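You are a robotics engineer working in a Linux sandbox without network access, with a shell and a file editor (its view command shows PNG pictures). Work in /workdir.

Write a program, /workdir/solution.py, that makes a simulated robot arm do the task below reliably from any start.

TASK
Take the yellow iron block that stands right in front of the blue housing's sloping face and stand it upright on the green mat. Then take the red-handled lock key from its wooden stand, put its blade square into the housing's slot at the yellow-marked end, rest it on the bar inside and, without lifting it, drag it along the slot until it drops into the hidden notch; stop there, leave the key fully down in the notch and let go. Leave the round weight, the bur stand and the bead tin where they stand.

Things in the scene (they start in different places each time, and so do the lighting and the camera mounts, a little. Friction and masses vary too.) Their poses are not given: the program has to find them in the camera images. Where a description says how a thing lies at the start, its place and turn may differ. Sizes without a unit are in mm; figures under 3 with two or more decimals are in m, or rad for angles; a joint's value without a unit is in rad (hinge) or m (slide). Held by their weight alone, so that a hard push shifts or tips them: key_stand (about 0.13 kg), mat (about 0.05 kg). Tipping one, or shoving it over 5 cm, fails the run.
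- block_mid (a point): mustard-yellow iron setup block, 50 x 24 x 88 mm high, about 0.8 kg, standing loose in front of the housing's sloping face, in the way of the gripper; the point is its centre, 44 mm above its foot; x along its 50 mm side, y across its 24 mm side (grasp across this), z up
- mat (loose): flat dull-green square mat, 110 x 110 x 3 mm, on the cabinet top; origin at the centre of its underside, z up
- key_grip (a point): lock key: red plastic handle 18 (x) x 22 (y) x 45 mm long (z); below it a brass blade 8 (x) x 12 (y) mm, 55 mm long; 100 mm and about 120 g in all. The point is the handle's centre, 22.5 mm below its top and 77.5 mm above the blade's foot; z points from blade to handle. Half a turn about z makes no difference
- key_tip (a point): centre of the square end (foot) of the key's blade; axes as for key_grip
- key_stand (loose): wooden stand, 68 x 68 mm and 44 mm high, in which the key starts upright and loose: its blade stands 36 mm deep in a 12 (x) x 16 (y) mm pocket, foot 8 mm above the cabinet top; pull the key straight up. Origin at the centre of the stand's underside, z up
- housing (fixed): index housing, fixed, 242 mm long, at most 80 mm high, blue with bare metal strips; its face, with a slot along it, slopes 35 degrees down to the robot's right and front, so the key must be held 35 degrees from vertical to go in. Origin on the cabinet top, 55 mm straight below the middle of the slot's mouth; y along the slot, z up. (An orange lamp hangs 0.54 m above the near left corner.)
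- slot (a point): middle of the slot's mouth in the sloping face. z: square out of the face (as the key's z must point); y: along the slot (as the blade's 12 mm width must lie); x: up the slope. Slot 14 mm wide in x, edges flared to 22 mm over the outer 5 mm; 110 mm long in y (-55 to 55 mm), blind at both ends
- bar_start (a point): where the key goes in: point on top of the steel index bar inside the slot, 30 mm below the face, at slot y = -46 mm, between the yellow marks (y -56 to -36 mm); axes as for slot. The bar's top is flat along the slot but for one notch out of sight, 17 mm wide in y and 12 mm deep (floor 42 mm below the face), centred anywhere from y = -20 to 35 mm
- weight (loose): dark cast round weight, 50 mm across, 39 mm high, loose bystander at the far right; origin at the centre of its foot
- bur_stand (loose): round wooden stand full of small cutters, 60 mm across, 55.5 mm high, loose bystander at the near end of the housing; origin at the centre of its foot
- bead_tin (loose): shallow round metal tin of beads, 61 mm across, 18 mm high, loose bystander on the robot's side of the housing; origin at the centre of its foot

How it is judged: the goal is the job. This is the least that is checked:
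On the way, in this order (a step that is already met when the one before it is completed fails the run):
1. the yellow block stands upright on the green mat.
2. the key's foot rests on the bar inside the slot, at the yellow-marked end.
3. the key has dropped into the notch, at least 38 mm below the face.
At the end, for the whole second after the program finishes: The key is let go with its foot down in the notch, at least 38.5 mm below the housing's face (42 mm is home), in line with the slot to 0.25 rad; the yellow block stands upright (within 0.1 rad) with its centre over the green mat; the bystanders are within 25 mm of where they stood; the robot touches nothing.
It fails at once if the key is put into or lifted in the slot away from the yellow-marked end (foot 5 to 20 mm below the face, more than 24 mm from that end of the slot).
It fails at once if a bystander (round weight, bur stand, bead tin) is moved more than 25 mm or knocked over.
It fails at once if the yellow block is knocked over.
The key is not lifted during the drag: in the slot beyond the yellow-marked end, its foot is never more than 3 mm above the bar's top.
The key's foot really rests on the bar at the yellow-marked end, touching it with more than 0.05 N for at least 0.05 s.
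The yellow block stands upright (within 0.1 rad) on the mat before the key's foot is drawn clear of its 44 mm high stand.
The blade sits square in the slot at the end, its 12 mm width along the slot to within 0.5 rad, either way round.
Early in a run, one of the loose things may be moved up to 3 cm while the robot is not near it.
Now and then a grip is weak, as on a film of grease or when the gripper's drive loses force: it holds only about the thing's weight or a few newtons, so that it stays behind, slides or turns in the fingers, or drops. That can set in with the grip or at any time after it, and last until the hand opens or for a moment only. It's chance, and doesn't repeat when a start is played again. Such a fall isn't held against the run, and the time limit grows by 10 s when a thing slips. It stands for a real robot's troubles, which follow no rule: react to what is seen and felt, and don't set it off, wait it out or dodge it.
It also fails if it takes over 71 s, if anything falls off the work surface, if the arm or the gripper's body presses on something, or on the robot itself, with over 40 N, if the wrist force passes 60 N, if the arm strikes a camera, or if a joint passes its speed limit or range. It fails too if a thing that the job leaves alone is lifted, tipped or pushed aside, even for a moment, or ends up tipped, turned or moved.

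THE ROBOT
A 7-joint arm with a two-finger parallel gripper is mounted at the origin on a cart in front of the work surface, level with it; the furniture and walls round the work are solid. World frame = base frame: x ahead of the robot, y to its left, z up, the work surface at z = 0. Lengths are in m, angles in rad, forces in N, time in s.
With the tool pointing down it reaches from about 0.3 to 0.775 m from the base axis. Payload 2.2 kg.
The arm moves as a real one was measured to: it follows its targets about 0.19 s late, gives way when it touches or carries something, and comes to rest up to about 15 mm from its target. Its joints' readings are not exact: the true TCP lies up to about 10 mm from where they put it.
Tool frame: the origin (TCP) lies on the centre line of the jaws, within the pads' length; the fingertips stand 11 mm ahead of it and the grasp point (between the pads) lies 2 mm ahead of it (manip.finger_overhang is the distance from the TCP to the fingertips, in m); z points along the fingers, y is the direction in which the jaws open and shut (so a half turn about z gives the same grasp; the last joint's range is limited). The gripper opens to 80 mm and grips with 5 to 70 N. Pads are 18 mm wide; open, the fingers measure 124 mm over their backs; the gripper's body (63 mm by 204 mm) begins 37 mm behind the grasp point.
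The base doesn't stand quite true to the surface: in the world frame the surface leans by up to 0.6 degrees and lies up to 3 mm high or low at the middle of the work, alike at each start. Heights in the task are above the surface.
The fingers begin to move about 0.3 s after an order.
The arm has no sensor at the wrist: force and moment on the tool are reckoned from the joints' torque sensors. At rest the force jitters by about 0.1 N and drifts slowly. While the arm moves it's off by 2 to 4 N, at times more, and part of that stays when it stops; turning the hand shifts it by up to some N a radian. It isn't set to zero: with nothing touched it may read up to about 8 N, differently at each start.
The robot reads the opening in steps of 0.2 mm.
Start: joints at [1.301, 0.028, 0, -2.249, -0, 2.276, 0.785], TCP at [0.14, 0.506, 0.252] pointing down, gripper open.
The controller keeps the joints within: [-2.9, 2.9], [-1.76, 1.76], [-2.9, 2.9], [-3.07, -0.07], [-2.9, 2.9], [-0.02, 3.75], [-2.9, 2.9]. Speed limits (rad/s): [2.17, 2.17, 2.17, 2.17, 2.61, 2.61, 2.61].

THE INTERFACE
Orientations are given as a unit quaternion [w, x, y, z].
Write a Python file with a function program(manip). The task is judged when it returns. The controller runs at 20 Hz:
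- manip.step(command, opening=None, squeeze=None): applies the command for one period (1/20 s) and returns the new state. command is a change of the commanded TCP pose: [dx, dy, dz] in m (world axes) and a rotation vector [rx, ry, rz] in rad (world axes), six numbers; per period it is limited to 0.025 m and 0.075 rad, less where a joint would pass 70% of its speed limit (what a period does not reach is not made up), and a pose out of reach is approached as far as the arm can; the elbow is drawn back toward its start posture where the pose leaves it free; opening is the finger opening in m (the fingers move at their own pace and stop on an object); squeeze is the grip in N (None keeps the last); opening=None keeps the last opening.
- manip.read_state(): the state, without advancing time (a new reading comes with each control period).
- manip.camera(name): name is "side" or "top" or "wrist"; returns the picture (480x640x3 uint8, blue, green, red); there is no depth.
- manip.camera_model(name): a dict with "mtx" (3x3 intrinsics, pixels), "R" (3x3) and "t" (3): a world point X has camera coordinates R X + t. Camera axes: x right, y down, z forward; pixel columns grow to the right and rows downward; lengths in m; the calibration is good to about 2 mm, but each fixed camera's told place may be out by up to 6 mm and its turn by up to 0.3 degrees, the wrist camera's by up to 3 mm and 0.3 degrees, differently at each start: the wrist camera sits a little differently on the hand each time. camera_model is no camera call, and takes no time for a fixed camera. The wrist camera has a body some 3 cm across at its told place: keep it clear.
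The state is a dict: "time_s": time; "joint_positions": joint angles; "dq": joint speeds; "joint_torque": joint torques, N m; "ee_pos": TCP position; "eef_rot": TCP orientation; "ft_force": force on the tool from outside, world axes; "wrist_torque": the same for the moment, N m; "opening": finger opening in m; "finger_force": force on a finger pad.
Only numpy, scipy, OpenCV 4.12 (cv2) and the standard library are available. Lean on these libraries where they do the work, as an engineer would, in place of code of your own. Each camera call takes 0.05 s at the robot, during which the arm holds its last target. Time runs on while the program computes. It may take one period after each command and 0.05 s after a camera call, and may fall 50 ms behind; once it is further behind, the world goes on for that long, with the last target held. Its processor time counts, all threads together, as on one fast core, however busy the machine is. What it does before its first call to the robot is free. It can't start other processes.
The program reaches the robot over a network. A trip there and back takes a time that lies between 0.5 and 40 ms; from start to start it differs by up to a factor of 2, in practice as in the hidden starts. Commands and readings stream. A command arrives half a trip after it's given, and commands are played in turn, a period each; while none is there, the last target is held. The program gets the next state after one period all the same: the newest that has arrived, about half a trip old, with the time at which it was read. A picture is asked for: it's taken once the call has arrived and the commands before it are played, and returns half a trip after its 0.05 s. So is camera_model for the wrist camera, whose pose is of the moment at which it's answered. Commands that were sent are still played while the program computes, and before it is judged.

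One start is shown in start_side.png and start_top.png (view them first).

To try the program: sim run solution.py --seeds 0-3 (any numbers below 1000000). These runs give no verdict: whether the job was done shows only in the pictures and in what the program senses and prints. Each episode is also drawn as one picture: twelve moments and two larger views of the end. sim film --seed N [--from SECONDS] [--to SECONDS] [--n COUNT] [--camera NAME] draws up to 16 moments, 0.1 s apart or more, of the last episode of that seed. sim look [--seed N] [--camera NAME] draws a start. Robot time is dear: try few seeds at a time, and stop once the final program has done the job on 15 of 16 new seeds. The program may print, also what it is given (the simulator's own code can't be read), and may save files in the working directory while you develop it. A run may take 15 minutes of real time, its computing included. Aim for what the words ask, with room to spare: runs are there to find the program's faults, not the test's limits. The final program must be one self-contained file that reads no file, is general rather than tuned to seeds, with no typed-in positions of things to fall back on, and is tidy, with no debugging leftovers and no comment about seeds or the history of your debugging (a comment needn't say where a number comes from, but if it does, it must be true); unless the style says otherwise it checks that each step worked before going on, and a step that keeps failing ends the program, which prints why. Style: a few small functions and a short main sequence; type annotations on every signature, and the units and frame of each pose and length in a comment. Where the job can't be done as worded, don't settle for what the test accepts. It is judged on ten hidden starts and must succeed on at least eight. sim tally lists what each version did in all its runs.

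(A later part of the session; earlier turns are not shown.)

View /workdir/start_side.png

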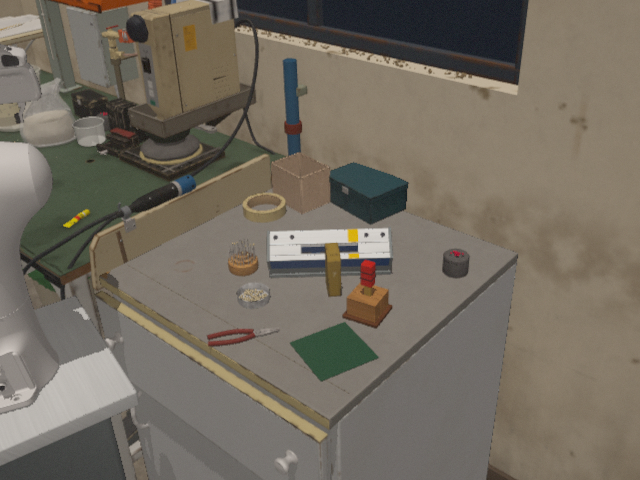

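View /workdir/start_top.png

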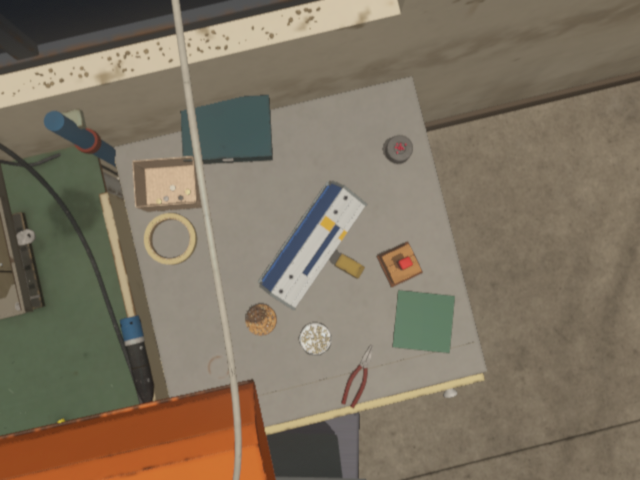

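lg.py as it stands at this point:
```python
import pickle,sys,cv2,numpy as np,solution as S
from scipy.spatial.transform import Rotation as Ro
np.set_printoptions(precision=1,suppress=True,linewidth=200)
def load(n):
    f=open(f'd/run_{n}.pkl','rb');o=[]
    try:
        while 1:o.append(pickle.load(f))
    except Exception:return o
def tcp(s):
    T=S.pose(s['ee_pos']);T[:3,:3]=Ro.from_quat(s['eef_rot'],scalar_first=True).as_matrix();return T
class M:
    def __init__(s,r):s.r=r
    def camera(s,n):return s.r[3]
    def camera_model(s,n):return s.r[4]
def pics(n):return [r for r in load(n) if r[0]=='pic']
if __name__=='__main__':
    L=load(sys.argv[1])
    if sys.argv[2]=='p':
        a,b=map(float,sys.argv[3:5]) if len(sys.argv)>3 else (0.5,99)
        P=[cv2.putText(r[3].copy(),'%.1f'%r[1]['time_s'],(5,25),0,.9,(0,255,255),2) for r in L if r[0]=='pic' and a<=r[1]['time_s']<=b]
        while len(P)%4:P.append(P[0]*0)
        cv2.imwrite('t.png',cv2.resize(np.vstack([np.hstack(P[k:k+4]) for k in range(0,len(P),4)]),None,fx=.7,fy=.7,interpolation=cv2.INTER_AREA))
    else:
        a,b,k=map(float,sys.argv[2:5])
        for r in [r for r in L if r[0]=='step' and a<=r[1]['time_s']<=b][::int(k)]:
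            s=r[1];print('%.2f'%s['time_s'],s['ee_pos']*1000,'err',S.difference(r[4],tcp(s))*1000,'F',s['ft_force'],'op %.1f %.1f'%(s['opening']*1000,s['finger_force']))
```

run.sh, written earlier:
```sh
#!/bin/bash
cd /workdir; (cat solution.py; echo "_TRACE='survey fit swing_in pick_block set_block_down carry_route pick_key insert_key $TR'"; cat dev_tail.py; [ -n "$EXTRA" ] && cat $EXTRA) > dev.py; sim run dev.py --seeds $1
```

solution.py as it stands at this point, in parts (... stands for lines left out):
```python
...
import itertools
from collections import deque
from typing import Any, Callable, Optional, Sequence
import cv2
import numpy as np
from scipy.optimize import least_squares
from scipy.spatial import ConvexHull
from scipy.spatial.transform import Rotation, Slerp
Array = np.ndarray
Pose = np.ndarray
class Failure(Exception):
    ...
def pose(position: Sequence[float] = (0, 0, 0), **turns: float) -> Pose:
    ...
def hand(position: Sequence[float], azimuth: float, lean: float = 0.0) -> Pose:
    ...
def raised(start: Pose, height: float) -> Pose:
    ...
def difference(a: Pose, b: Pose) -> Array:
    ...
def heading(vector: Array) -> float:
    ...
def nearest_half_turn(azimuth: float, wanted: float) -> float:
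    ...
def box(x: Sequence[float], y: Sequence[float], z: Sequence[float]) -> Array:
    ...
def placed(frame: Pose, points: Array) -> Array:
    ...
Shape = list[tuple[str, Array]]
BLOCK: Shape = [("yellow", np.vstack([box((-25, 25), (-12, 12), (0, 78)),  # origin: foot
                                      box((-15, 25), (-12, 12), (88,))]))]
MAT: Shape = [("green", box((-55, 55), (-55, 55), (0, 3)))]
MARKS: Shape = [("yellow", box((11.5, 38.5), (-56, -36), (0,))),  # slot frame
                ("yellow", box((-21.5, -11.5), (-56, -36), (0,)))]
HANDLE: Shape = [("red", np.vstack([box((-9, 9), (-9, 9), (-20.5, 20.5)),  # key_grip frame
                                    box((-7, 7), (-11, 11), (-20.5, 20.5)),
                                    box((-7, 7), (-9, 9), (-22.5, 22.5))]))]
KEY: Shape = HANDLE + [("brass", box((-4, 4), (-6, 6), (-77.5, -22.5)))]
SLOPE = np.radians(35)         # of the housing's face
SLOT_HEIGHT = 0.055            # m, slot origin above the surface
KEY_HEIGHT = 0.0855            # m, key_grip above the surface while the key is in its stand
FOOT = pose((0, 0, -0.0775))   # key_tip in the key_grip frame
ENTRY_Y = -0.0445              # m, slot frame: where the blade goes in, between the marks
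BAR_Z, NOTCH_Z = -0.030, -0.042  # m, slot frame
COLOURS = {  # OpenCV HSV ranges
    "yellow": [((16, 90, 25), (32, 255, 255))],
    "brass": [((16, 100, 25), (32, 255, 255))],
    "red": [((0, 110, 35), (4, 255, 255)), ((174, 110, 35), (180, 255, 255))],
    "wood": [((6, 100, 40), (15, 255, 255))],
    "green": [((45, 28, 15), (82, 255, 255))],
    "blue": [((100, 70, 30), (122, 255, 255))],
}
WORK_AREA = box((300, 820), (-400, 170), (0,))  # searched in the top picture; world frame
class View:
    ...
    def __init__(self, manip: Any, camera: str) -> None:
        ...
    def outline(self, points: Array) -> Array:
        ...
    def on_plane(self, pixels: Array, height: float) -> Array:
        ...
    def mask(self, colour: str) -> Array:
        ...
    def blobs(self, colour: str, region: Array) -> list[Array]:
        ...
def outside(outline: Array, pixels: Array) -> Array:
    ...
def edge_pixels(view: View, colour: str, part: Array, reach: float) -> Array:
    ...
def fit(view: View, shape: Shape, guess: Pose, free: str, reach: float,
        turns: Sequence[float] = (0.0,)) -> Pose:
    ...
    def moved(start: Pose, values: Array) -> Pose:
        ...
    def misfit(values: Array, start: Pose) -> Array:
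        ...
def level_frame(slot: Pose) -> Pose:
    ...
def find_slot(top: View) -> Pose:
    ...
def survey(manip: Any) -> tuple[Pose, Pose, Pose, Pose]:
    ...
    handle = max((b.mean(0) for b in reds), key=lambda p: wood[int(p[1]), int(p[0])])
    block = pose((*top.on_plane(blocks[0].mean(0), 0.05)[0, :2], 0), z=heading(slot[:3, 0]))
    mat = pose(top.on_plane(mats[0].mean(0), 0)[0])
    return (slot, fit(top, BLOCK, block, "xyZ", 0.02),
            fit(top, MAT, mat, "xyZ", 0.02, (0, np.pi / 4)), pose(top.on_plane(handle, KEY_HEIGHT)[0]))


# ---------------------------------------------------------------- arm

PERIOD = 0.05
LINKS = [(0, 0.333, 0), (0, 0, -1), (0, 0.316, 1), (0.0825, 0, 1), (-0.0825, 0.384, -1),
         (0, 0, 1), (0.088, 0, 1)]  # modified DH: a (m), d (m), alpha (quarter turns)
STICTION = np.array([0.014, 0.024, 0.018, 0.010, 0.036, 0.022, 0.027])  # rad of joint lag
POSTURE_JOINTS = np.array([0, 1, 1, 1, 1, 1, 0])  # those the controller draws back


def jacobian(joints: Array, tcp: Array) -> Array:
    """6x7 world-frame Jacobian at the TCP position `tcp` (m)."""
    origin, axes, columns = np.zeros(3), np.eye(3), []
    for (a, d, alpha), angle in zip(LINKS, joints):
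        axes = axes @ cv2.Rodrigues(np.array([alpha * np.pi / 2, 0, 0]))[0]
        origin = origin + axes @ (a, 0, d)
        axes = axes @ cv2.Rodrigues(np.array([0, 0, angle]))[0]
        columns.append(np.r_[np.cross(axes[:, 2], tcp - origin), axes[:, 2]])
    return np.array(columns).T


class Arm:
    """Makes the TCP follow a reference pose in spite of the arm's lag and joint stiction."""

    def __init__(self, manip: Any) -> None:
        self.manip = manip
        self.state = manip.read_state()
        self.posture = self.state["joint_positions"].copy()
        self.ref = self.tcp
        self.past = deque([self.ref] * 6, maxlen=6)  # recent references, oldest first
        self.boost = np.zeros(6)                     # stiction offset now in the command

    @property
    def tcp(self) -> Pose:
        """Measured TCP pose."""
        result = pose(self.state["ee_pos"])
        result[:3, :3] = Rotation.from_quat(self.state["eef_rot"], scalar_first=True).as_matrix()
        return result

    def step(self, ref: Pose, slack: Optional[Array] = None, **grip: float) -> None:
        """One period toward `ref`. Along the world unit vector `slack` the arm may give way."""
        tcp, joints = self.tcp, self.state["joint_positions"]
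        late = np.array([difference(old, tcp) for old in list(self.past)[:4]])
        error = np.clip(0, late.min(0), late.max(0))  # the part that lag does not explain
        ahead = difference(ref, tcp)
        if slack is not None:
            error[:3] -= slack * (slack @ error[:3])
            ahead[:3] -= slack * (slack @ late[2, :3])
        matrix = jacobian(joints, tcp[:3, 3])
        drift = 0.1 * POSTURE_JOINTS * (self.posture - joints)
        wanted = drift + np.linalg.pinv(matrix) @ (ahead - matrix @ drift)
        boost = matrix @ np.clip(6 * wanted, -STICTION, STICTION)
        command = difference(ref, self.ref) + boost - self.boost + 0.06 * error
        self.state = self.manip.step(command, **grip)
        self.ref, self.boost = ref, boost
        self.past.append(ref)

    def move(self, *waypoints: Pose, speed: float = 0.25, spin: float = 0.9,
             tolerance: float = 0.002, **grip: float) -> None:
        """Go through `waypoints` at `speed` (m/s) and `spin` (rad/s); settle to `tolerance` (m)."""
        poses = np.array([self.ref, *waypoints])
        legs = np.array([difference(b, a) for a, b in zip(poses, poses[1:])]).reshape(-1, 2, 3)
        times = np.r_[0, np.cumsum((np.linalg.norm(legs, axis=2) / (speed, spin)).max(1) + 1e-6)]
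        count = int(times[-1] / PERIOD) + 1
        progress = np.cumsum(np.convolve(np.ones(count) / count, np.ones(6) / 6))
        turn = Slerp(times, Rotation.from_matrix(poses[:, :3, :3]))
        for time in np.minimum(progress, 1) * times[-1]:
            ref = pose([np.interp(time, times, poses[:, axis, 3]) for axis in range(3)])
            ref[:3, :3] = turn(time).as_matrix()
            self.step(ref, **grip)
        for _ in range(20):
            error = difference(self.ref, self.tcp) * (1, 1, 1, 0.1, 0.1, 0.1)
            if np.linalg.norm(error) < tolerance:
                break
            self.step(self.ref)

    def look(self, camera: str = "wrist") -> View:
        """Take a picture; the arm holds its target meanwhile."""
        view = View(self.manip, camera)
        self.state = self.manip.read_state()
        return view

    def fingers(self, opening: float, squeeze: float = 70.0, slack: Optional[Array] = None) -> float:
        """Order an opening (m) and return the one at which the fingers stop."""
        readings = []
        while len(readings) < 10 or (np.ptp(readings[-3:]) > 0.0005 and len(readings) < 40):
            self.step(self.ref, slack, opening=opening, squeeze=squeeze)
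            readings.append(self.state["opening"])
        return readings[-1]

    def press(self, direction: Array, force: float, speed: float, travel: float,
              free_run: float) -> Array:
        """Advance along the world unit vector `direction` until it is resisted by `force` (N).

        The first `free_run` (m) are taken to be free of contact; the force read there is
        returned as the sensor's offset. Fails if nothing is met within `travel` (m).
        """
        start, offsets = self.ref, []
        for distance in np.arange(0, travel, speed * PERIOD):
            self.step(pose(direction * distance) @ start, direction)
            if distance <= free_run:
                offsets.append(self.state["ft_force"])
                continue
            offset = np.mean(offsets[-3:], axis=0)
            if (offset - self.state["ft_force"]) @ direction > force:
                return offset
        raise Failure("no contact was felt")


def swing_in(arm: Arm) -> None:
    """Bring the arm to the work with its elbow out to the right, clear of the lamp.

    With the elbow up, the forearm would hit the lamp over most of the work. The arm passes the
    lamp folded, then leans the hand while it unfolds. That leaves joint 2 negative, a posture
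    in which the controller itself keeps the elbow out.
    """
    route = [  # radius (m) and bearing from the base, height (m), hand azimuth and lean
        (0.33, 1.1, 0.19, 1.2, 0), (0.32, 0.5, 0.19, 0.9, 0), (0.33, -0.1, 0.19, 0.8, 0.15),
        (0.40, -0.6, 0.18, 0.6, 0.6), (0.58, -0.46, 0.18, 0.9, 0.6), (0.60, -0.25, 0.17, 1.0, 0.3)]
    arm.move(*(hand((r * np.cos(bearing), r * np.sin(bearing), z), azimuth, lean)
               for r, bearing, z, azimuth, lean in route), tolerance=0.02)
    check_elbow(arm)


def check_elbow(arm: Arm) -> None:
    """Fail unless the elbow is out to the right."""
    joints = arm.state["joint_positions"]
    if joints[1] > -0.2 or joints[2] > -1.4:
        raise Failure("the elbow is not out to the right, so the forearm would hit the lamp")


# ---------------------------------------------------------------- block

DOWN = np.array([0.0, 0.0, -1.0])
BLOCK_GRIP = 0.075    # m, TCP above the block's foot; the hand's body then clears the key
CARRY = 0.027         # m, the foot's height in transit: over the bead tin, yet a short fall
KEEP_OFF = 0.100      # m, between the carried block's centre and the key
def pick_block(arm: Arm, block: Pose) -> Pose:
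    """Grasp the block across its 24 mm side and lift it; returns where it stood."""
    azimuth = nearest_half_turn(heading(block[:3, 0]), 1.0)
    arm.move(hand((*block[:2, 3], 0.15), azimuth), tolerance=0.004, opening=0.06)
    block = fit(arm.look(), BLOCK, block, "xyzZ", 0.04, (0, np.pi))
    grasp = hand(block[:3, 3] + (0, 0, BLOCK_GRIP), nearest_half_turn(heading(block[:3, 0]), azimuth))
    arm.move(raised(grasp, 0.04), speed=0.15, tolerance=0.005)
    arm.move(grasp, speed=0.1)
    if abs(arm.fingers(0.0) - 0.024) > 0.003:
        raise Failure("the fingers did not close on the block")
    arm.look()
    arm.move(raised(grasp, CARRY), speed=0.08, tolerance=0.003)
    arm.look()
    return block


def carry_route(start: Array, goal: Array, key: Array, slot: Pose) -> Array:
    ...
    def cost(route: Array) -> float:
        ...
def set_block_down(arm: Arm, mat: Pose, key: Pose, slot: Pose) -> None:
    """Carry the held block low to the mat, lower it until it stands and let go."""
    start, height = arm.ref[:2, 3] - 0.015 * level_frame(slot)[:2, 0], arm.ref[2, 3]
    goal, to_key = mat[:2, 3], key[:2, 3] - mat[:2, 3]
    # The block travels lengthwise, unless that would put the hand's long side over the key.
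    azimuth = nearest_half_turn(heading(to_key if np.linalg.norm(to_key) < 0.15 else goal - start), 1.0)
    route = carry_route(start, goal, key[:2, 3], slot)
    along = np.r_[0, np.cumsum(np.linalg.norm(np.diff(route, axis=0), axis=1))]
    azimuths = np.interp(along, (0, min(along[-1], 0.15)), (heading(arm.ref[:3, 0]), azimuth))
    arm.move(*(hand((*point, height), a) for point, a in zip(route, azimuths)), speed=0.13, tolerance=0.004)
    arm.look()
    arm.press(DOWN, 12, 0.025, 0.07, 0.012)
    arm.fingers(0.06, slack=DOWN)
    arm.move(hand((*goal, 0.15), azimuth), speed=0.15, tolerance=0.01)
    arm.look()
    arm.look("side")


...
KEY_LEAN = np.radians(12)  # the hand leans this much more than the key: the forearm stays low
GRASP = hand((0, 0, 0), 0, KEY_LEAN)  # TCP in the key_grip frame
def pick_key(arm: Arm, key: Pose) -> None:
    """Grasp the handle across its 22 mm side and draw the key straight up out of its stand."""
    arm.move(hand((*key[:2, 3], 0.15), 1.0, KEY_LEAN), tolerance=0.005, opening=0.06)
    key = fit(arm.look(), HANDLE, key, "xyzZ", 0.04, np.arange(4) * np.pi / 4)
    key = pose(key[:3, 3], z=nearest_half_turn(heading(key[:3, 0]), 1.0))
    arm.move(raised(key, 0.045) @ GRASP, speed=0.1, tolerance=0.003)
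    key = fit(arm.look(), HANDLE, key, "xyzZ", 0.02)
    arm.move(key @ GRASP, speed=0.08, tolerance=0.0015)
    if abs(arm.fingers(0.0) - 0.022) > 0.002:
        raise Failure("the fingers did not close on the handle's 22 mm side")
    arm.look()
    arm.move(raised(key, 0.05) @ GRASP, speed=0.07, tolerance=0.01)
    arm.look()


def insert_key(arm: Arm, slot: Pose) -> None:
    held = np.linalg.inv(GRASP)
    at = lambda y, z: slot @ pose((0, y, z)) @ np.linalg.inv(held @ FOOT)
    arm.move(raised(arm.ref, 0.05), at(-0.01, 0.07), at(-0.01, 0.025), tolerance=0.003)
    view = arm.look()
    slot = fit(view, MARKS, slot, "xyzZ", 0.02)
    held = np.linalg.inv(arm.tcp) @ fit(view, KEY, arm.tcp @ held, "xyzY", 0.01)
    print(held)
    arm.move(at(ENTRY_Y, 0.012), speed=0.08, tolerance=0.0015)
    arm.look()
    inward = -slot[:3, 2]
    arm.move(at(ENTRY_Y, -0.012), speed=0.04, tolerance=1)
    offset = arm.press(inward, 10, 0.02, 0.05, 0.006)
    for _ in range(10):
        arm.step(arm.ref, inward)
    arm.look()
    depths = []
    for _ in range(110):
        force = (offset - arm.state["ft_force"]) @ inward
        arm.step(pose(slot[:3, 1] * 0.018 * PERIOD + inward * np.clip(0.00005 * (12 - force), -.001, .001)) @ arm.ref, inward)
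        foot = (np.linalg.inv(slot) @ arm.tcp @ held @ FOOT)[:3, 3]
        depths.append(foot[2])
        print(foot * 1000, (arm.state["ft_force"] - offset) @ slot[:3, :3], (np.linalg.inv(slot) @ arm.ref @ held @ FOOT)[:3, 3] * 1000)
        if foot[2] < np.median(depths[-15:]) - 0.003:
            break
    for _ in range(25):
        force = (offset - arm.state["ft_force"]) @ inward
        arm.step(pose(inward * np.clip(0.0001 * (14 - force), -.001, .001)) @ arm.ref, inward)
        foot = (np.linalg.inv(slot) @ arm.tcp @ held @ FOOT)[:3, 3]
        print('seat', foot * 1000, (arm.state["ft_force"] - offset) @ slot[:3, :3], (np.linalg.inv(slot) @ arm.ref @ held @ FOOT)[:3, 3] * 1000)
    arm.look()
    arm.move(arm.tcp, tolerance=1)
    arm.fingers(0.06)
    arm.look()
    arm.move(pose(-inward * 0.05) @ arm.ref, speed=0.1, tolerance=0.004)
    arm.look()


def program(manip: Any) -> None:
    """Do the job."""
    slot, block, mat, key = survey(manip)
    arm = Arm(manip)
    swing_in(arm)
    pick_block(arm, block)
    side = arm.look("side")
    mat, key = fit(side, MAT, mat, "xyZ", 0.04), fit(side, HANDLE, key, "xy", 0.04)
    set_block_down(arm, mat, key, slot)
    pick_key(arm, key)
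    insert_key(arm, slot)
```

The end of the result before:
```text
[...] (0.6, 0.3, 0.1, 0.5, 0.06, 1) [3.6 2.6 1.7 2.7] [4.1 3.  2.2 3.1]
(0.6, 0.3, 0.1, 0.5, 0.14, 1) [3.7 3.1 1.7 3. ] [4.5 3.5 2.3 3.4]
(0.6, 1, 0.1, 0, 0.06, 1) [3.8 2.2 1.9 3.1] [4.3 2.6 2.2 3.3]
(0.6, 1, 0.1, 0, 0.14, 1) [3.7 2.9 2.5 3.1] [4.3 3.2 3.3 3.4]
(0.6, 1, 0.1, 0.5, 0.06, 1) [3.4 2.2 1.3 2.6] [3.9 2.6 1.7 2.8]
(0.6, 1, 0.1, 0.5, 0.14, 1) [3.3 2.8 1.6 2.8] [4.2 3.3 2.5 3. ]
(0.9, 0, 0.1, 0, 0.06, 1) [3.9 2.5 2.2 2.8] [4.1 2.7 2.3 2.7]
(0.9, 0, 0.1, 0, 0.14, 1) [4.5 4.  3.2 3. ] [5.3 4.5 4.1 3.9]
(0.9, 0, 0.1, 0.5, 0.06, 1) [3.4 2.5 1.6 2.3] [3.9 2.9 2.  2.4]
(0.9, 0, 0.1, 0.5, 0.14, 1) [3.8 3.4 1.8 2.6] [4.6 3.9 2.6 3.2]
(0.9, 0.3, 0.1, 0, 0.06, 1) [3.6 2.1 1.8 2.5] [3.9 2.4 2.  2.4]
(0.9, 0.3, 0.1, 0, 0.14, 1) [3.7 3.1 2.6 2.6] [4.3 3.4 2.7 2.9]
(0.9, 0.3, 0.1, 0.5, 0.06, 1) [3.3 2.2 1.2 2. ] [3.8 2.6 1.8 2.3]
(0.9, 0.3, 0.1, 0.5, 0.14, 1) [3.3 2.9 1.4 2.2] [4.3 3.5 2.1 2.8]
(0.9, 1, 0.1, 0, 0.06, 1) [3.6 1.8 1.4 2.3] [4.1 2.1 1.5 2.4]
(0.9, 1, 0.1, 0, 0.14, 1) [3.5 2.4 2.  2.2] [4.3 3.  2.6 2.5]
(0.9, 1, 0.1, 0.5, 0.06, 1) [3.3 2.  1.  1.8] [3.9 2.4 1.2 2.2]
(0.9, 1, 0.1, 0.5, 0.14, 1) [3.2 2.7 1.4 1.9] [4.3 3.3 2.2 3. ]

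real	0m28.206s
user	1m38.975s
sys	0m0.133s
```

```bash
cd /workdir; python3 - <<'E'
s=open('solution.py').read()
a=s.index('# ---------------------------------------------------------------- arm');b=s.index('def swing_in')
s=s[:a]+'''# ---------------------------------------------------------------- arm

PERIOD = 0.05
LINKS = [(0, 0.333, 0), (0, 0, -1), (0, 0.316, 1), (0.0825, 0, 1), (-0.0825, 0.384, -1),
         (0, 0, 1), (0.088, 0, 1)]  # modified DH: a (m), d (m), alpha (quarter turns)
FLANGE = 0.101  # m behind the TCP
# Springs and friction, fitted to logged motion of the arm.
JOINT_SPRINGS = np.diag([31, 42, 29, 23, 36, 24, 5])            # N m/rad
FLANGE_SPRINGS = np.diag([406, 406, 406, 8.3, 8.3, 8.3])        # N/m, N m/rad
FRICTION = np.array([0.68, 1.03, 0.76, 0.53, 1.15, 0.59, 0.14])  # N m
POSTURE_JOINTS = np.array([0, 1, 1, 1, 1, 1, 0])                # those the controller draws back


def jacobian(joints: Array, point: Array) -> Array:
    """6x7 world-frame Jacobian of the hand at the world `point` (m)."""
    origin, frame, origins, axes = np.zeros(3), np.eye(3), [], []
    for (a, d, alpha), angle in zip(LINKS, joints):
        frame = frame @ cv2.Rodrigues(np.array([alpha * np.pi / 2, 0, 0]))[0]
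        origin = origin + frame @ (a, 0, d)
        frame = frame @ cv2.Rodrigues(np.array([0, 0, angle]))[0]
        origins.append(origin)
        axes.append(frame[:, 2])
    return np.c_[np.cross(axes, point - origins), axes].T


class Arm:
    """Makes the TCP follow a reference pose in spite of the arm's lag, give and friction."""

    def __init__(self, manip: Any) -> None:
        self.manip = manip
        self.state = manip.read_state()
        self.posture = self.state["joint_positions"].copy()
        self.ref = self.tcp
        self.past = deque([self.ref] * 6, maxlen=6)  # recent references, oldest first
        self.offset = np.zeros(6)                    # what the command now adds to the reference
        self.push = np.zeros(3)                      # N, world: force to exert at the TCP
        self.slack = np.zeros(3)                     # world unit vector along which it may give way
        self.width: Optional[float] = None           # m, of the thing being held

    @property
    def tcp(self) -> Pose:
        """Measured TCP pose."""
        result = pose(self.state["ee_pos"])
        result[:3, :3] = Rotation.from_quat(self.state["eef_rot"], scalar_first=True).as_matrix()
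        return result

    def step(self, ref: Pose, **grip: float) -> None:
        """One period toward `ref`. Fails if a held thing has left the fingers."""
        tcp, joints = self.tcp, self.state["joint_positions"]
        late = np.array([difference(old, tcp) for old in list(self.past)[:4]])
        error = np.clip(0, late.min(0), late.max(0))  # the part that lag does not explain
        error[:3] -= self.slack * (self.slack @ error[:3])
        motion = difference(ref, self.ref)
        at_tcp = jacobian(joints, tcp[:3, 3])
        at_flange = jacobian(joints, tcp[:3, 3] - FLANGE * tcp[:3, 2])
        drift = 0.1 * POSTURE_JOINTS * (self.posture - joints)
        wanted = drift + np.linalg.pinv(at_tcp) @ (4 * motion + error - at_tcp @ drift)
        torque = 0.85 * FRICTION * np.clip(wanted / 0.003, -1, 1) + at_tcp[:3].T @ self.push
        stiffness = JOINT_SPRINGS + at_flange.T @ FLANGE_SPRINGS @ at_flange
        offset = at_tcp @ np.linalg.solve(stiffness, torque) + 0.4 * error
        self.state = self.manip.step(motion + offset - self.offset + 0.07 * error, **grip)
        self.ref, self.offset = ref, offset
        self.past.append(ref)
        if self.width is not None and self.state["opening"] < self.width - 0.004:
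            self.width = None
            raise Failure("the thing has slipped out of the fingers")

    def move(self, *waypoints: Pose, speed: float = 0.25, tolerance: float = 0.002,
             **grip: float) -> None:
        """Go through `waypoints` at `speed` (m/s), then settle to within `tolerance` (m)."""
        poses = np.array([self.ref, *waypoints])
        legs = np.array([difference(b, a) for a, b in zip(poses, poses[1:])]).reshape(-1, 2, 3)
        rates = (speed, 0.9)  # m/s, rad/s
        times = np.r_[0, np.cumsum((np.linalg.norm(legs, axis=2) / rates).max(1) + 1e-6)]
        count = int(times[-1] / PERIOD) + 1
        progress = np.cumsum(np.convolve(np.ones(count) / count, np.ones(8) / 8))
        turn = Slerp(times, Rotation.from_matrix(poses[:, :3, :3]))
        for time in np.minimum(progress, 1) * times[-1]:
            ref = pose([np.interp(time, times, poses[:, axis, 3]) for axis in range(3)])
            ref[:3, :3] = turn(time).as_matrix()
            self.step(ref, **grip)
        errors = deque([np.inf], maxlen=3)
        for _ in range(16):
            error = difference(self.ref, self.tcp) * (1, 1, 1, 0.1, 0.1, 0.1)
            errors.append(np.linalg.norm(error))
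            if max(errors) <= tolerance:
                break
            self.step(self.ref)

    def exert(self, force: Array, periods: int) -> None:
        """Ramp the exerted force (N, world) to `force` over so many periods."""
        for self.push in np.linspace(self.push, force, periods + 1)[1:]:
            self.step(self.ref)

    def yield_to_contact(self) -> None:
        """Shift the reference along the slack direction to where the TCP has come to rest."""
        self.ref = pose(self.slack * (self.slack @ difference(self.tcp, self.ref)[:3])) @ self.ref
        self.step(self.ref)

    def look(self, camera: str = "wrist") -> View:
        """Take a picture; the arm holds its target meanwhile."""
        self.state = self.manip.read_state()
        return View(self.manip, camera)

    def fingers(self, opening: float) -> float:
        """Order an opening (m) at full grip and return the one at which the fingers stop."""
        self.width, readings = None, []
        while len(readings) < 10 or (np.ptp(readings[-3:]) > 0.0005 and len(readings) < 40):
            self.step(self.ref, opening=opening, squeeze=70.0)
            readings.append(self.state["opening"])
        return readings[-1]

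    def grasp(self, width: float) -> None:
        """Close on a thing of `width` (m)."""
        reached = self.fingers(0.0)
        if abs(reached - width) > 0.0025:
            raise Failure(f"the fingers closed to {reached * 1000:.0f} mm, not {width * 1000:.0f} mm")
        self.width = reached

    def release(self) -> None:
        """Take the load off the hand, then open it."""
        self.width = None
        self.exert(np.zeros(3), 4)
        self.fingers(OPEN)
        self.slack = np.zeros(3)


'''+s[b:]
s=s.replace("PERIOD = 0.05\n","PERIOD = 0.05\nOPEN = 0.05  # m, finger opening around block and key\n")
s=s.replace('''    if abs(arm.fingers(0.0) - 0.024) > 0.003:
        raise Failure("the fingers did not close on the block")
    arm.look()
''','''    arm.grasp(0.024)
    arm.exert(-8 * DOWN, 3)
''').replace("opening=0.06","opening=OPEN")
s=s.replace('''    arm.press(DOWN, 12, 0.025, 0.07, 0.012)
    arm.fingers(0.06, slack=DOWN)
''','''    arm.slack = DOWN
    arm.move(raised(arm.ref, 0.003 - CARRY), speed=0.05, tolerance=np.inf)
    arm.exert(3 * DOWN, 8)
    arm.yield_to_contact()
    arm.release()
''')
s=s.replace('''    if abs(arm.fingers(0.0) - 0.022) > 0.002:
        raise Failure("the fingers did not close on the handle's 22 mm side")
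''','''    arm.grasp(0.022)
''')
a=s.index('def insert_key');b=s.index('def program')
s=s[:a]+'''def insert_key(arm: Arm, slot: Pose) -> None:
    held = np.linalg.inv(GRASP)
    at = lambda x, y, z: slot @ pose((x, y, z)) @ np.linalg.inv(held @ FOOT)
    foot = lambda: (np.linalg.inv(slot) @ arm.tcp @ held @ FOOT)[:3, 3]
    arm.move(raised(arm.ref, 0.05), at(-0.015, -0.01, 0.07), at(-0.015, -0.01, 0.025), tolerance=0.003)
    view = arm.look()
    slot = fit(view, MARKS, slot, "xyzZ", 0.02)
    print(np.linalg.inv(arm.tcp) @ fit(view, HANDLE, arm.tcp @ held, "xyzY", 0.01))
    held = np.linalg.inv(arm.tcp) @ fit(view, KEY, arm.tcp @ held, "xyzY", 0.01)
    print(held)
    arm.move(at(0, ENTRY_Y, 0.010), speed=0.08, tolerance=0.0015)
    arm.look()
    offset = arm.state["ft_force"]
    inward = arm.slack = -slot[:3, 2]
    def show(t):
        print(t, '%.2f' % arm.state['time_s'], (foot() * 1000).round(1), ((arm.state["ft_force"] - offset) @ slot[:3, :3]).round(1), ((np.linalg.inv(slot) @ arm.ref @ held @ FOOT)[:3, 3] * 1000).round(1))
    arm.move(at(0, ENTRY_Y, BAR_Z), speed=0.04, tolerance=np.inf)
    show('in')
    arm.exert(11 * inward, 10)
    show('push')
    arm.exert(11 * inward, 4)
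    arm.yield_to_contact()
    show('push')
    arm.look()
    depths = []
    for i in range(110):
        arm.step(pose(slot[:3, 1] * 0.016 * PERIOD) @ arm.ref)
        depths.append(foot()[2])
        if i % 3 == 0: show('drag')
        if depths[-1] < np.median(depths[-15:]) - 0.003:
            break
    for _ in range(15):
        arm.step(at(0, foot()[1], NOTCH_Z) if _ == 0 else arm.ref)
        show('seat')
    arm.look()
    arm.yield_to_contact()
    arm.release()
    show('rel')
    arm.look()
    arm.move(pose(-inward * 0.05) @ arm.ref, speed=0.1, tolerance=0.004)
    arm.look()


'''+s[b:]
open('solution.py','w').write(s)
E
./run.sh 1;python3 lg.py 04827 p; python3 lg.py 04827 5 26 4
```

View /workdir/t.png

```text
seed 1: stopped at 27.45 s: the program stopped with an error, or used up its computing time (27.45 s)
  peaks (forces smoothed over 0.04 s; joint_speed as a share of its limit): {'wrist_N': 8.5, 'joint_speed': 0.61}
  printed:
    Traceback (most recent call last):
      File "/workdir/dev.py", line 553, in program
        _program(_Spy(manip))
        ~~~~~~~~^^^^^^^^^^^^^
      File "/workdir/dev.py", line 516, in program
        insert_key(arm, slot)
        ~~~~~~~~~~^^^^^^^^^^^
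      File "/workdir/dev.py", line 545, in g
        try: r = f(*a, **k)
                 ~^^^^^^^^^
      File "/workdir/dev.py", line 471, in insert_key
        held = np.linalg.inv(arm.tcp) @ fit(view, KEY, arm.tcp @ held, "xyzY", 0.01)
                                        ~~~^^^^^^^^^^^^^^^^^^^^^^^^^^^^^^^^^^^^^^^^^
      File "/workdir/dev.py", line 545, in g
        try: r = f(*a, **k)
                 ~^^^^^^^^^
      File "/workdir/dev.py", line 189, in fit
        raise Failure(f"the {shape[0][0]} thing does not have the expected outline")
    program.Failure: the red thing does not have the expected outline
    LOG /workdir/d/run_04827.pkl
      0.0 fit [654.9 -70.4  54.6] [ 75.9 -35.    0. ]
      0.0 fit [ 668.4 -133.9    0. ] [77.2  0.   0. ]
      0.0 fit [ 433.  -256.8    0. ] [-1.2  0.   0. ]
      0.0 survey [654.9 -70.4  54.6] [ 75.9 -35.    0. ] | [ 668.4 -133.9    0. ] [77.2  0.   0. ] | [ 433.  -256.8    0. ] [-1.2  0.   0. ] | [ 542.  -152.4   85.5] [0. 0. 0.]
      5.0 swing_in None
      6.3 fit [ 670.4 -148.2    0.1] [76.9  0.   0. ]
     10.3 pick_block [ 670.4 -148.2    0.1] [76.9  0.   0. ]
     10.4 fit [ 460.6 -279.8    0. ] [-1.2  0.   0. ]
     10.4 fit [ 546.6 -163.8   85.5] [0. 0. 0.]
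     10.4 carry_route [[ 0.6668 -0.1628]
     [ 0.6173 -0.2345]
     [ 0.5849 -0.2562]
     [ 0.5466 -0.2638]
     [ 0.4606 -0.2798]]
     16.5 set_block_down None
     17.9 fit [ 544.2 -164.9   82.4] [-29.5   0.    0. ]
     20.3 fit [ 546.3 -158.4   84.8] [-29.2   0.    0. ]
     23.8 pick_key None
     27.4 fit [654.8 -84.   55.5] [ 75.5 -35.    0.2]
     27.4 fit [ 646.9 -141.6  128.1] [ 76.1 -35.7   0.3]
    [[ 0.979   0.      0.2039 -0.0011]
     [-0.     -1.      0.     -0.002 ]
     [ 0.2039 -0.     -0.979   0.0016]
     [ 0.      0.      0.      1.    ]]
     27.4 fit RAISED the red thing does not have the expected outline
     27.4 insert_key RAISED the red thing does not have the expected outline
seed 1 drawn, picture: /workdir/pics/film_20_1.png
1 run
5.01 [ 581.5 -142.   173.6] err [ -0.1  -6.4  -3.6 -15.1  13.7 -12.2] F [-0.2 -2.6 -2.2] op 80.4 0.0
5.21 [ 582.3 -144.6  174.1] err [  4.9  -2.9  -5.5 -13.1  15.6  11.7] F [-0.8 -2.8 -1.7] op 80.4 0.0
5.41 [ 586.4 -154.5  167.8] err [ 22.7  10.7  -4.2 -38.1  23.4  59.2] F [-3.3 -5.6 -1.4] op 75.1 0.0
5.61 [ 610.6 -144.9  163.9] err [ 30.2   6.4  -7.5 -60.7  34.8  82.2] F [-0.2 -3.6 -2.1] op 55.7 0.0
5.81 [ 642.1 -132.5  159.7] err [ 20.4  -2.3  -8.3 -31.6  29.5  58.3] F [-0.3 -2.7 -1.6] op 50.2 0.0
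6.01 [ 662.2 -127.8  153.4] err [ 6.2 -6.1 -3.4  0.5 16.  18. ] F [ 1.2 -1.6 -1.6] op 49.9 0.0
6.21 [ 666.6 -133.7  149.3] err [ 1.8 -0.2  0.7  4.   8.  10. ] F [-0.8 -1.7 -0.3] op 49.9 0.0
6.47 [ 668.5 -136.5  149.1] err [ 0.   1.8 -1.3  3.5  4.2 -3.3] F [ 2.1 -2.1 -1.8] op 49.9 0.0
6.67 [ 668.6 -136.6  146.1] err [  0.7  -3.5 -11.4   7.1   3.9  -8.6] F [-0.  -1.4  0.3] op 49.9 0.0
6.88 [ 668.  -144.1  132.2] err [  2.2  -2.3 -12.7  12.2  -1.2  -6.9] F [ 0.5 -2.7 -0.7] op 49.9 0.0
7.08 [ 667.4 -149.1  117.9] err [ 3.   0.9 -2.8 -3.1 -9.3  0.8] F [-0.9 -3.  -2.1] op 49.9 0.0
7.28 [ 669.5 -150.8  113.8] err [ 1.   2.5  0.7 -1.2 -5.2 -1.9] F [ 0.5 -2.6 -0.7] op 49.9 0.0
7.47 [ 671.8 -148.8  113.5] err [-1.3  0.5 -6.7  2.6  4.2 -3.1] F [-1.  -1.8 -1. ] op 49.9 0.0
7.67 [ 670.8 -149.4  104.6] err [ -0.3   1.1 -13.9  11.6   1.2  -3.2] F [ 0.8 -1.8 -0. ] op 49.9 0.0
7.88 [ 670.4 -148.1   88.6] err [  0.   -0.1 -10.2  -0.9   1.6  -2.2] F [ 1.4 -2.3 -1.4] op 49.9 0.0
8.07 [ 669.7 -146.9   77.9] err [  0.7  -1.3  -2.8 -12.8  -2.4  -1.2] F [ 0.2  0.  -0.2] op 49.9 0.0
8.28 [ 669.9 -148.5   76.3] err [ 0.6  0.3 -1.1 -3.8 -0.8 -0.8] F [-0.9 -3.  -0.7] op 49.9 0.0
8.47 [ 670.  -148.9   76.2] err [ 0.4  0.7 -1.1 -1.2 -0.1 -0.2] F [-0.3 -3.  -0.3] op 49.9 0.0
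8.68 [ 669.9 -148.8   75.9] err [ 0.5  0.6 -0.8 -1.7 -0.4 -0.2] F [-0.6 -3.1 -0.1] op 44.6 0.0
8.88 [ 670.3 -149.1   75.7] err [ 0.2  0.9 -0.6 -0.4  0.6 -0.2] F [ 1.6 -1.9  1.4] op 25.2 0.8
9.07 [ 670.4 -149.2   75.7] err [ 0.1  1.  -0.6 -0.1  0.6  0.1] F [-1.7 -2.7  0.7] op 24.0 69.4
9.28 [ 670.8 -148.7   76.1] err [-0.3  0.5 -0.5  0.9  2.  -0.6] F [-0.6 -1.5 -9.2] op 24.2 69.5
9.47 [ 671.2 -147.4   77.7] err [-0.7 -0.8  4.6  0.4  2.3 -1.8] F [ 1.2 -2.7 -9.7] op 24.2 69.5
9.68 [ 671.4 -146.7   86.6] err [-0.9 -1.5  8.2 -7.6  1.   0.4] F [ 1.4 -1.4 -9.9] op 24.2 69.5
9.88 [ 672.8 -148.    95.1] err [ -2.4  -0.2   6.5 -11.2   7.8   3.7] F [ -1.   -1.8 -10.1] op 24.2 69.5
10.07 [ 672.7 -150.7   99.1] err [-2.3  2.4  3.   1.4  6.8  1.7] F [ 1.4 -2.9 -8.2] op 24.2 69.5
10.28 [ 672.1 -148.4  101.5] err [-1.6  0.1  0.6  0.4  2.  -1.3] F [ 0.4 -2.8 -8.8] op 24.2 69.5
10.59 [ 671.8 -147.7  102.3] err [-1.9 -2.9 -0.2 -1.3  1.8 -0.3] F [ 1.4 -1.4 -8.7] op 24.2 69.5
10.79 [ 670.4 -152.   102. ] err [ -4.6 -12.2   0.1  -0.7   1.3  -0.2] F [ 1.6 -1.2 -7.8] op 24.2 69.5
10.99 [ 664.2 -168.2  101. ] err [-12.4 -16.3   1.1  -3.6  -1.5 -39.7] F [ 2.4 -0.7 -8.9] op 24.2 69.5
11.19 [ 650.8 -193.    98.9] err [-13.5 -12.6   3.2  -8.1  -3.5 -44.9] F [ 0.2 -3.1 -9. ] op 24.2 69.5
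11.39 [ 636.  -216.    99.7] err [-13.2 -10.5   2.4  -4.3  -0.7 -45.6] F [ 0.2 -3.4 -8.4] op 24.2 69.5
11.59 [ 621.4 -235.7  101.8] err [-17.1  -7.6   0.3   1.4   0.2 -47.7] F [-0.9 -2.8 -7.8] op 24.2 69.5
11.79 [ 603.2 -250.3  102.9] err [-20.5  -6.3  -0.8  -0.5   3.8 -46.9] F [-1.1 -2.9 -7.9] op 24.2 69.5
11.99 [ 581.3 -262.1  102.3] err [-23.5   0.5  -0.1   3.4   5.6 -32.7] F [ -0.7  -3.2 -10.7] op 24.2 69.5
12.19 [ 556.6 -266.4  102.8] err [-23.9  -0.   -0.7   3.2   1.9 -13.1] F [-1.4 -1.5 -8.2] op 24.2 69.5
12.39 [ 531.4 -270.3  103.4] err [-23.8  -0.8  -1.3   5.    2.2  -6.8] F [-1.2 -4.  -8.5] op 24.2 69.5
12.59 [ 505.4 -274.5  103.7] err [-22.9  -1.2  -1.6   2.7  -0.1   5.2] F [-1.2 -2.4 -8.6] op 24.2 69.5
12.79 [ 480.8 -279.1  103.1] err [-15.5   0.2  -1.    5.7   0.8   8.4] F [-1.8 -4.  -9.4] op 24.2 69.5
12.99 [ 464.1 -280.3  102.9] err [-3.5  0.5 -0.8  0.7 -3.7  7.2] F [-2.  -5.5 -8.2] op 24.2 69.5
13.26 [ 461.6 -278.6  101.3] err [-1.  -1.2  0.5 -0.4 -1.4  0.1] F [-1.5 -2.2 -8.4] op 24.2 69.5
13.46 [ 461.6 -279.1  100.1] err [-0.9 -0.7 -2.5  2.9  0.  -3. ] F [-0.6 -1.8 -7. ] op 24.2 69.5
13.66 [ 460.6 -279.4   94.9] err [ 0.1 -0.4 -6.   4.6 -2.4 -2.6] F [-0.7 -2.8 -7.6] op 24.2 69.5
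13.86 [ 459.3 -279.8   87.7] err [ 1.3  0.  -6.6 12.3 -5.5 -2.8] F [-2.5 -1.9 -9.3] op 24.2 69.5
14.06 [ 459.3 -278.2   81.8] err [ 1.4 -1.6 -3.7  4.7 -5.6 -4.1] F [-1.5 -1.6 -8. ] op 24.2 69.5
14.26 [ 459.6 -276.8   78.7] err [ 1.  -3.  -0.6 -6.9 -4.1 -1.2] F [-3.1 -1.8  1.3] op 24.0 69.4
14.46 [ 459.9 -278.5   78.6] err [ 0.8 -1.3  0.  -0.4 -2.  -0.1] F [-4.3 -1.4  2.5] op 24.0 69.4
14.66 [ 459.9 -278.5   78.6] err [ 0.7 -1.3  0.   0.  -2.   0.1] F [-4.6 -1.1  3.5] op 24.0 69.3
14.86 [ 460.  -278.5   78.6] err [ 0.7 -1.3 -0.   0.1 -1.9  0.2] F [-3.8 -0.9  1.4] op 24.0 69.4
15.06 [ 460.3 -279.3   79. ] err [ 0.3 -0.5 -0.4  0.9 -1.1  1.2] F [-2.3 -3.  -1.9] op 29.5 0.0
15.26 [ 460.9 -280.4   79.5] err [-0.3  0.6 -0.9  2.1  0.3  2.6] F [-1.5 -3.6 -1.7] op 47.8 0.0
15.46 [ 460.9 -280.4   79.5] err [-0.3  0.6 -0.9  2.1  0.3  2.5] F [-1.3 -4.  -1.2] op 49.9 0.0
15.66 [ 460.9 -280.3   79.7] err [-0.2  0.5  4.3  2.2 -0.1  2.4] F [-1.8 -3.9 -2.2] op 49.9 0.0
15.86 [ 462.5 -279.4   86.8] err [-1.8 -0.4 16.8 -3.5  1.8  4.7] F [-3.7 -3.1 -1.4] op 49.9 0.0
16.06 [ 464.3 -280.4  109.5] err [ -3.6   0.6  21.7 -10.8   6.1   5.8] F [-1.  -5.3 -1.3] op 49.9 0.0
16.26 [ 463.  -282.1  137.1] err [-2.4  2.3 10.3 -3.   6.4  4.3] F [-2.2 -2.3 -1.3] op 49.9 0.0
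16.57 [ 460.1 -280.3  149.9] err [ 0.6  0.5  0.1 11.4 -1.  -0.4] F [-1.8 -2.6 -0.6] op 49.9 0.0
16.77 [ 460.8 -277.1  149.6] err [  8.8   9.4   0.4  16.3 -12.8   8.9] F [-1.1 -4.6 -2.1] op 49.9 0.0
16.98 [ 472.5 -260.4  150.2] err [ 20.4  24.1  -0.2  34.6 -24.8  17.2] F [-2.8 -4.8 -1.2] op 49.9 0.0
17.18 [ 497.6 -224.9  151.3] err [ 24.   27.2  -1.3  47.7 -30.3  10.7] F [-0.9 -3.5 -2.6] op 49.9 0.0
17.38 [ 524.8 -186.7  151.4] err [ 16.4  15.6  -1.4  40.5 -24.9   1.5] F [-1.8 -3.9 -1.7] op 49.9 0.0
17.57 [ 540.7 -165.1  148.9] err [  5.9   1.3   1.1  19.2 -16.3 -10.7] F [-0.2 -2.1 -2.5] op 49.9 0.0
17.77 [ 542.8 -163.4  149.1] err [  3.9  -0.5   0.9  13.6 -10.7  -9.6] F [-2.1 -1.7 -0.9] op 49.9 0.0
18.03 [ 545.1 -165.7  149.6] err [ 1.5  1.8  0.3  2.3 -5.2 -0.5] F [-2.7 -3.1 -2. ] op 49.9 0.0
18.23 [ 546.5 -165.2  148.6] err [  0.    1.3   0.1  -3.   -2.  -59. ] F [-1.7 -4.7 -1. ] op 49.9 0.0
18.43 [ 548.2 -164.1  145.3] err [  -2.     0.1    1.   -13.5    3.1 -120.7] F [-3.2 -4.  -2.5] op 49.9 0.0
18.63 [ 547.7 -163.4  141.7] err [  -1.7   -0.8    2.   -13.1    1.6 -138.5] F [-2.  -3.8 -0.9] op 49.9 0.0
18.83 [ 546.7 -163.2  140. ] err [  -1.1   -1.1    1.    -6.    -3.1 -141.7] F [-4.4 -4.8 -0.4] op 49.9 0.0
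19.03 [ 546.  -164.4  137.7] err [  -0.7    0.     0.7    0.8   -6.1 -141.4] F [-5.6 -3.8 -2. ] op 49.9 0.0
19.23 [ 545.3 -164.8  135.5] err [  -0.2    0.3    0.2    7.5  -12.5 -140.9] F [-5.6 -4.1 -1.3] op 49.9 0.0
19.43 [ 544.7 -164.8  134.4] err [   0.     0.2   -1.4   10.   -15.8 -140.4] F [-7.4 -2.1 -1.5] op 49.9 0.0
19.63 [ 543.8 -165.4  131.8] err [   0.7    0.7   -1.4    9.1  -17.  -139.7] F [-7.8 -0.3 -2. ] op 49.9 0.0
19.83 [ 543.7 -164.4  129.3] err [   0.6   -0.4   -1.1    5.3   -9.6 -112.9] F [-8.  -1.  -1.7] op 49.9 0.0
20.03 [ 543.1 -163.1  127.8] err [  1.1  -1.8  -0.5  -6.8  -5.9 -52.1] F [-9.  -0.2 -1.1] op 49.9 0.0
20.23 [ 542.1 -165.2  127.9] err [  2.1   0.3  -0.5   5.  -11.7 -11.7] F [-9.7 -0.  -2.8] op 49.9 0.0
20.50 [ 542.9 -163.7  129.5] err [ 1.4 -1.  -3.6 10.9 -7.1  0.9] F [-8.  -0.2 -1.9] op 49.9 0.0
20.70 [ 543.  -164.9  126. ] err [ 1.7  1.6 -8.8  9.5 -0.2 -1.1] F [-9.2  0.   0.5] op 49.9 0.0
20.90 [ 542.5 -164.7  114.9] err [  2.9   3.6 -12.7  12.6  -5.9   0.6] F [-8.1 -0.1 -2.1] op 49.9 0.0
21.10 [ 544.1 -161.4  101.6] err [  2.    2.2 -12.    5.4  -1.   -0.2] F [-8.1 -0.1 -2.8] op 49.9 0.0
21.30 [ 544.4 -158.3   91. ] err [ 1.9 -0.1 -6.2 -8.2 -3.9 -0.1] F [-8.2  1.8 -0.9] op 49.9 0.0
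21.50 [ 545.3 -158.9   86.8] err [ 1.   0.4 -2.  -4.1 -2.8  0.1] F [-9.2  1.5 -0.6] op 49.9 0.0
21.70 [ 546.1 -159.2   84.9] err [ 0.2  0.8 -0.1  1.9 -3.1  0.3] F [-10.   -0.   -1.3] op 49.9 0.0
21.90 [ 546.9 -157.2   84.8] err [-0.6 -1.2 -0.   3.3 -4.  -0.7] F [-9.5  0.5 -0.5] op 49.9 0.0
22.10 [ 546.5 -158.    85.3] err [-0.2 -0.4 -0.5  3.  -2.6 -0.3] F [-8.7  0.9 -1. ] op 48.5 0.0
22.30 [ 545.9 -158.9   84.9] err [ 0.4  0.5 -0.1  1.4 -1.8  0.1] F [-8.4 -0.1 -0.6] op 30.2 0.0
22.50 [ 546.  -158.4   84.7] err [ 0.3  0.   0.1  1.3 -1.9 -0.1] F [-9.1  0.2 -0.8] op 21.6 69.8
22.77 [ 546.2 -158.2   84.8] err [ 0.2 -0.2  2.5  0.8 -2.3 -0.3] F [-8.   0.7 -1.7] op 21.6 69.8
22.97 [ 545.6 -158.6   89.1] err [ 0.7  0.2  7.4  2.4 -8.5  4.8] F [-9.9  0.8 -3.5] op 21.6 69.8
23.17 [ 547.7 -159.    99.6] err [-1.4  0.6 10.2 -0.1 -0.2  7.9] F [-9.1  0.5 -3.5] op 21.6 69.8
23.37 [ 548.3 -158.7  111. ] err [-2.   0.2 12.2 -9.6  0.1  6.1] F [-8.8 -0.6 -3.1] op 21.6 69.8
23.57 [ 548.2 -158.7  123.3] err [ -1.9   0.3   9.  -10.    1.6   4.1] F [-8.9  1.3 -3. ] op 21.6 69.8
23.77 [ 547.5 -158.6  131.3] err [-1.2  0.2  3.5  0.1  3.6  2. ] F [-9.2  0.1 -3.1] op 21.6 69.8
24.03 [ 546.1 -157.7  133.6] err [ 0.2 -0.7 10.5  1.3 -1.1  1.3] F [-8.4  0.2 -5. ] op 21.6 69.8
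24.23 [ 547.4 -156.7  149.4] err [ -1.1  -1.7  29.1 -16.   -2.5   2.6] F [-8.7  1.1 -2.8] op 21.6 69.8
24.43 [ 553.2 -159.9  180.3] err [  0.9   0.8   3.1  16.4 -23.   97.4] F [-10.5   0.1  -1.8] op 21.6 69.8
24.63 [ 556.5 -160.7  183.7] err [  6.5   0.8  -2.1  40.9 -41.4 122.8] F [-7.6 -0.8 -3.8] op 21.6 69.8
24.83 [ 562.1 -160.2  181.4] err [  9.9  -0.5  -1.5  45.1 -53.  124.5] F [-7.9 -3.  -3.7] op 21.6 69.8
25.03 [ 569.2 -161.6  176.9] err [ 11.7   0.1   1.3  34.5 -69.1 126.7] F [-6.9 -3.5 -4.7] op 21.6 69.8
25.23 [ 580.1 -161.8  175.5] err [  9.7  -0.5   1.   19.7 -71.5 123.9] F [-7.9 -3.5 -4.2] op 21.6 69.8
25.43 [ 590.5 -162.2  174.5] err [  8.2  -0.9   0.3  17.  -67.1 123.5] F [-4.9 -2.8 -4.2] op 21.6 69.8
25.63 [ 596.4 -165.1  173. ] err [ 11.3   1.2   0.1  25.7 -84.5 119.6] F [-5.2 -5.2 -5.7] op 21.6 69.8
25.83 [ 606.5 -165.9  172.3] err [ 10.1   1.2  -0.8  32.7 -79.9 115.1] F [-3.1 -3.9 -4.9] op 21.6 69.8
```

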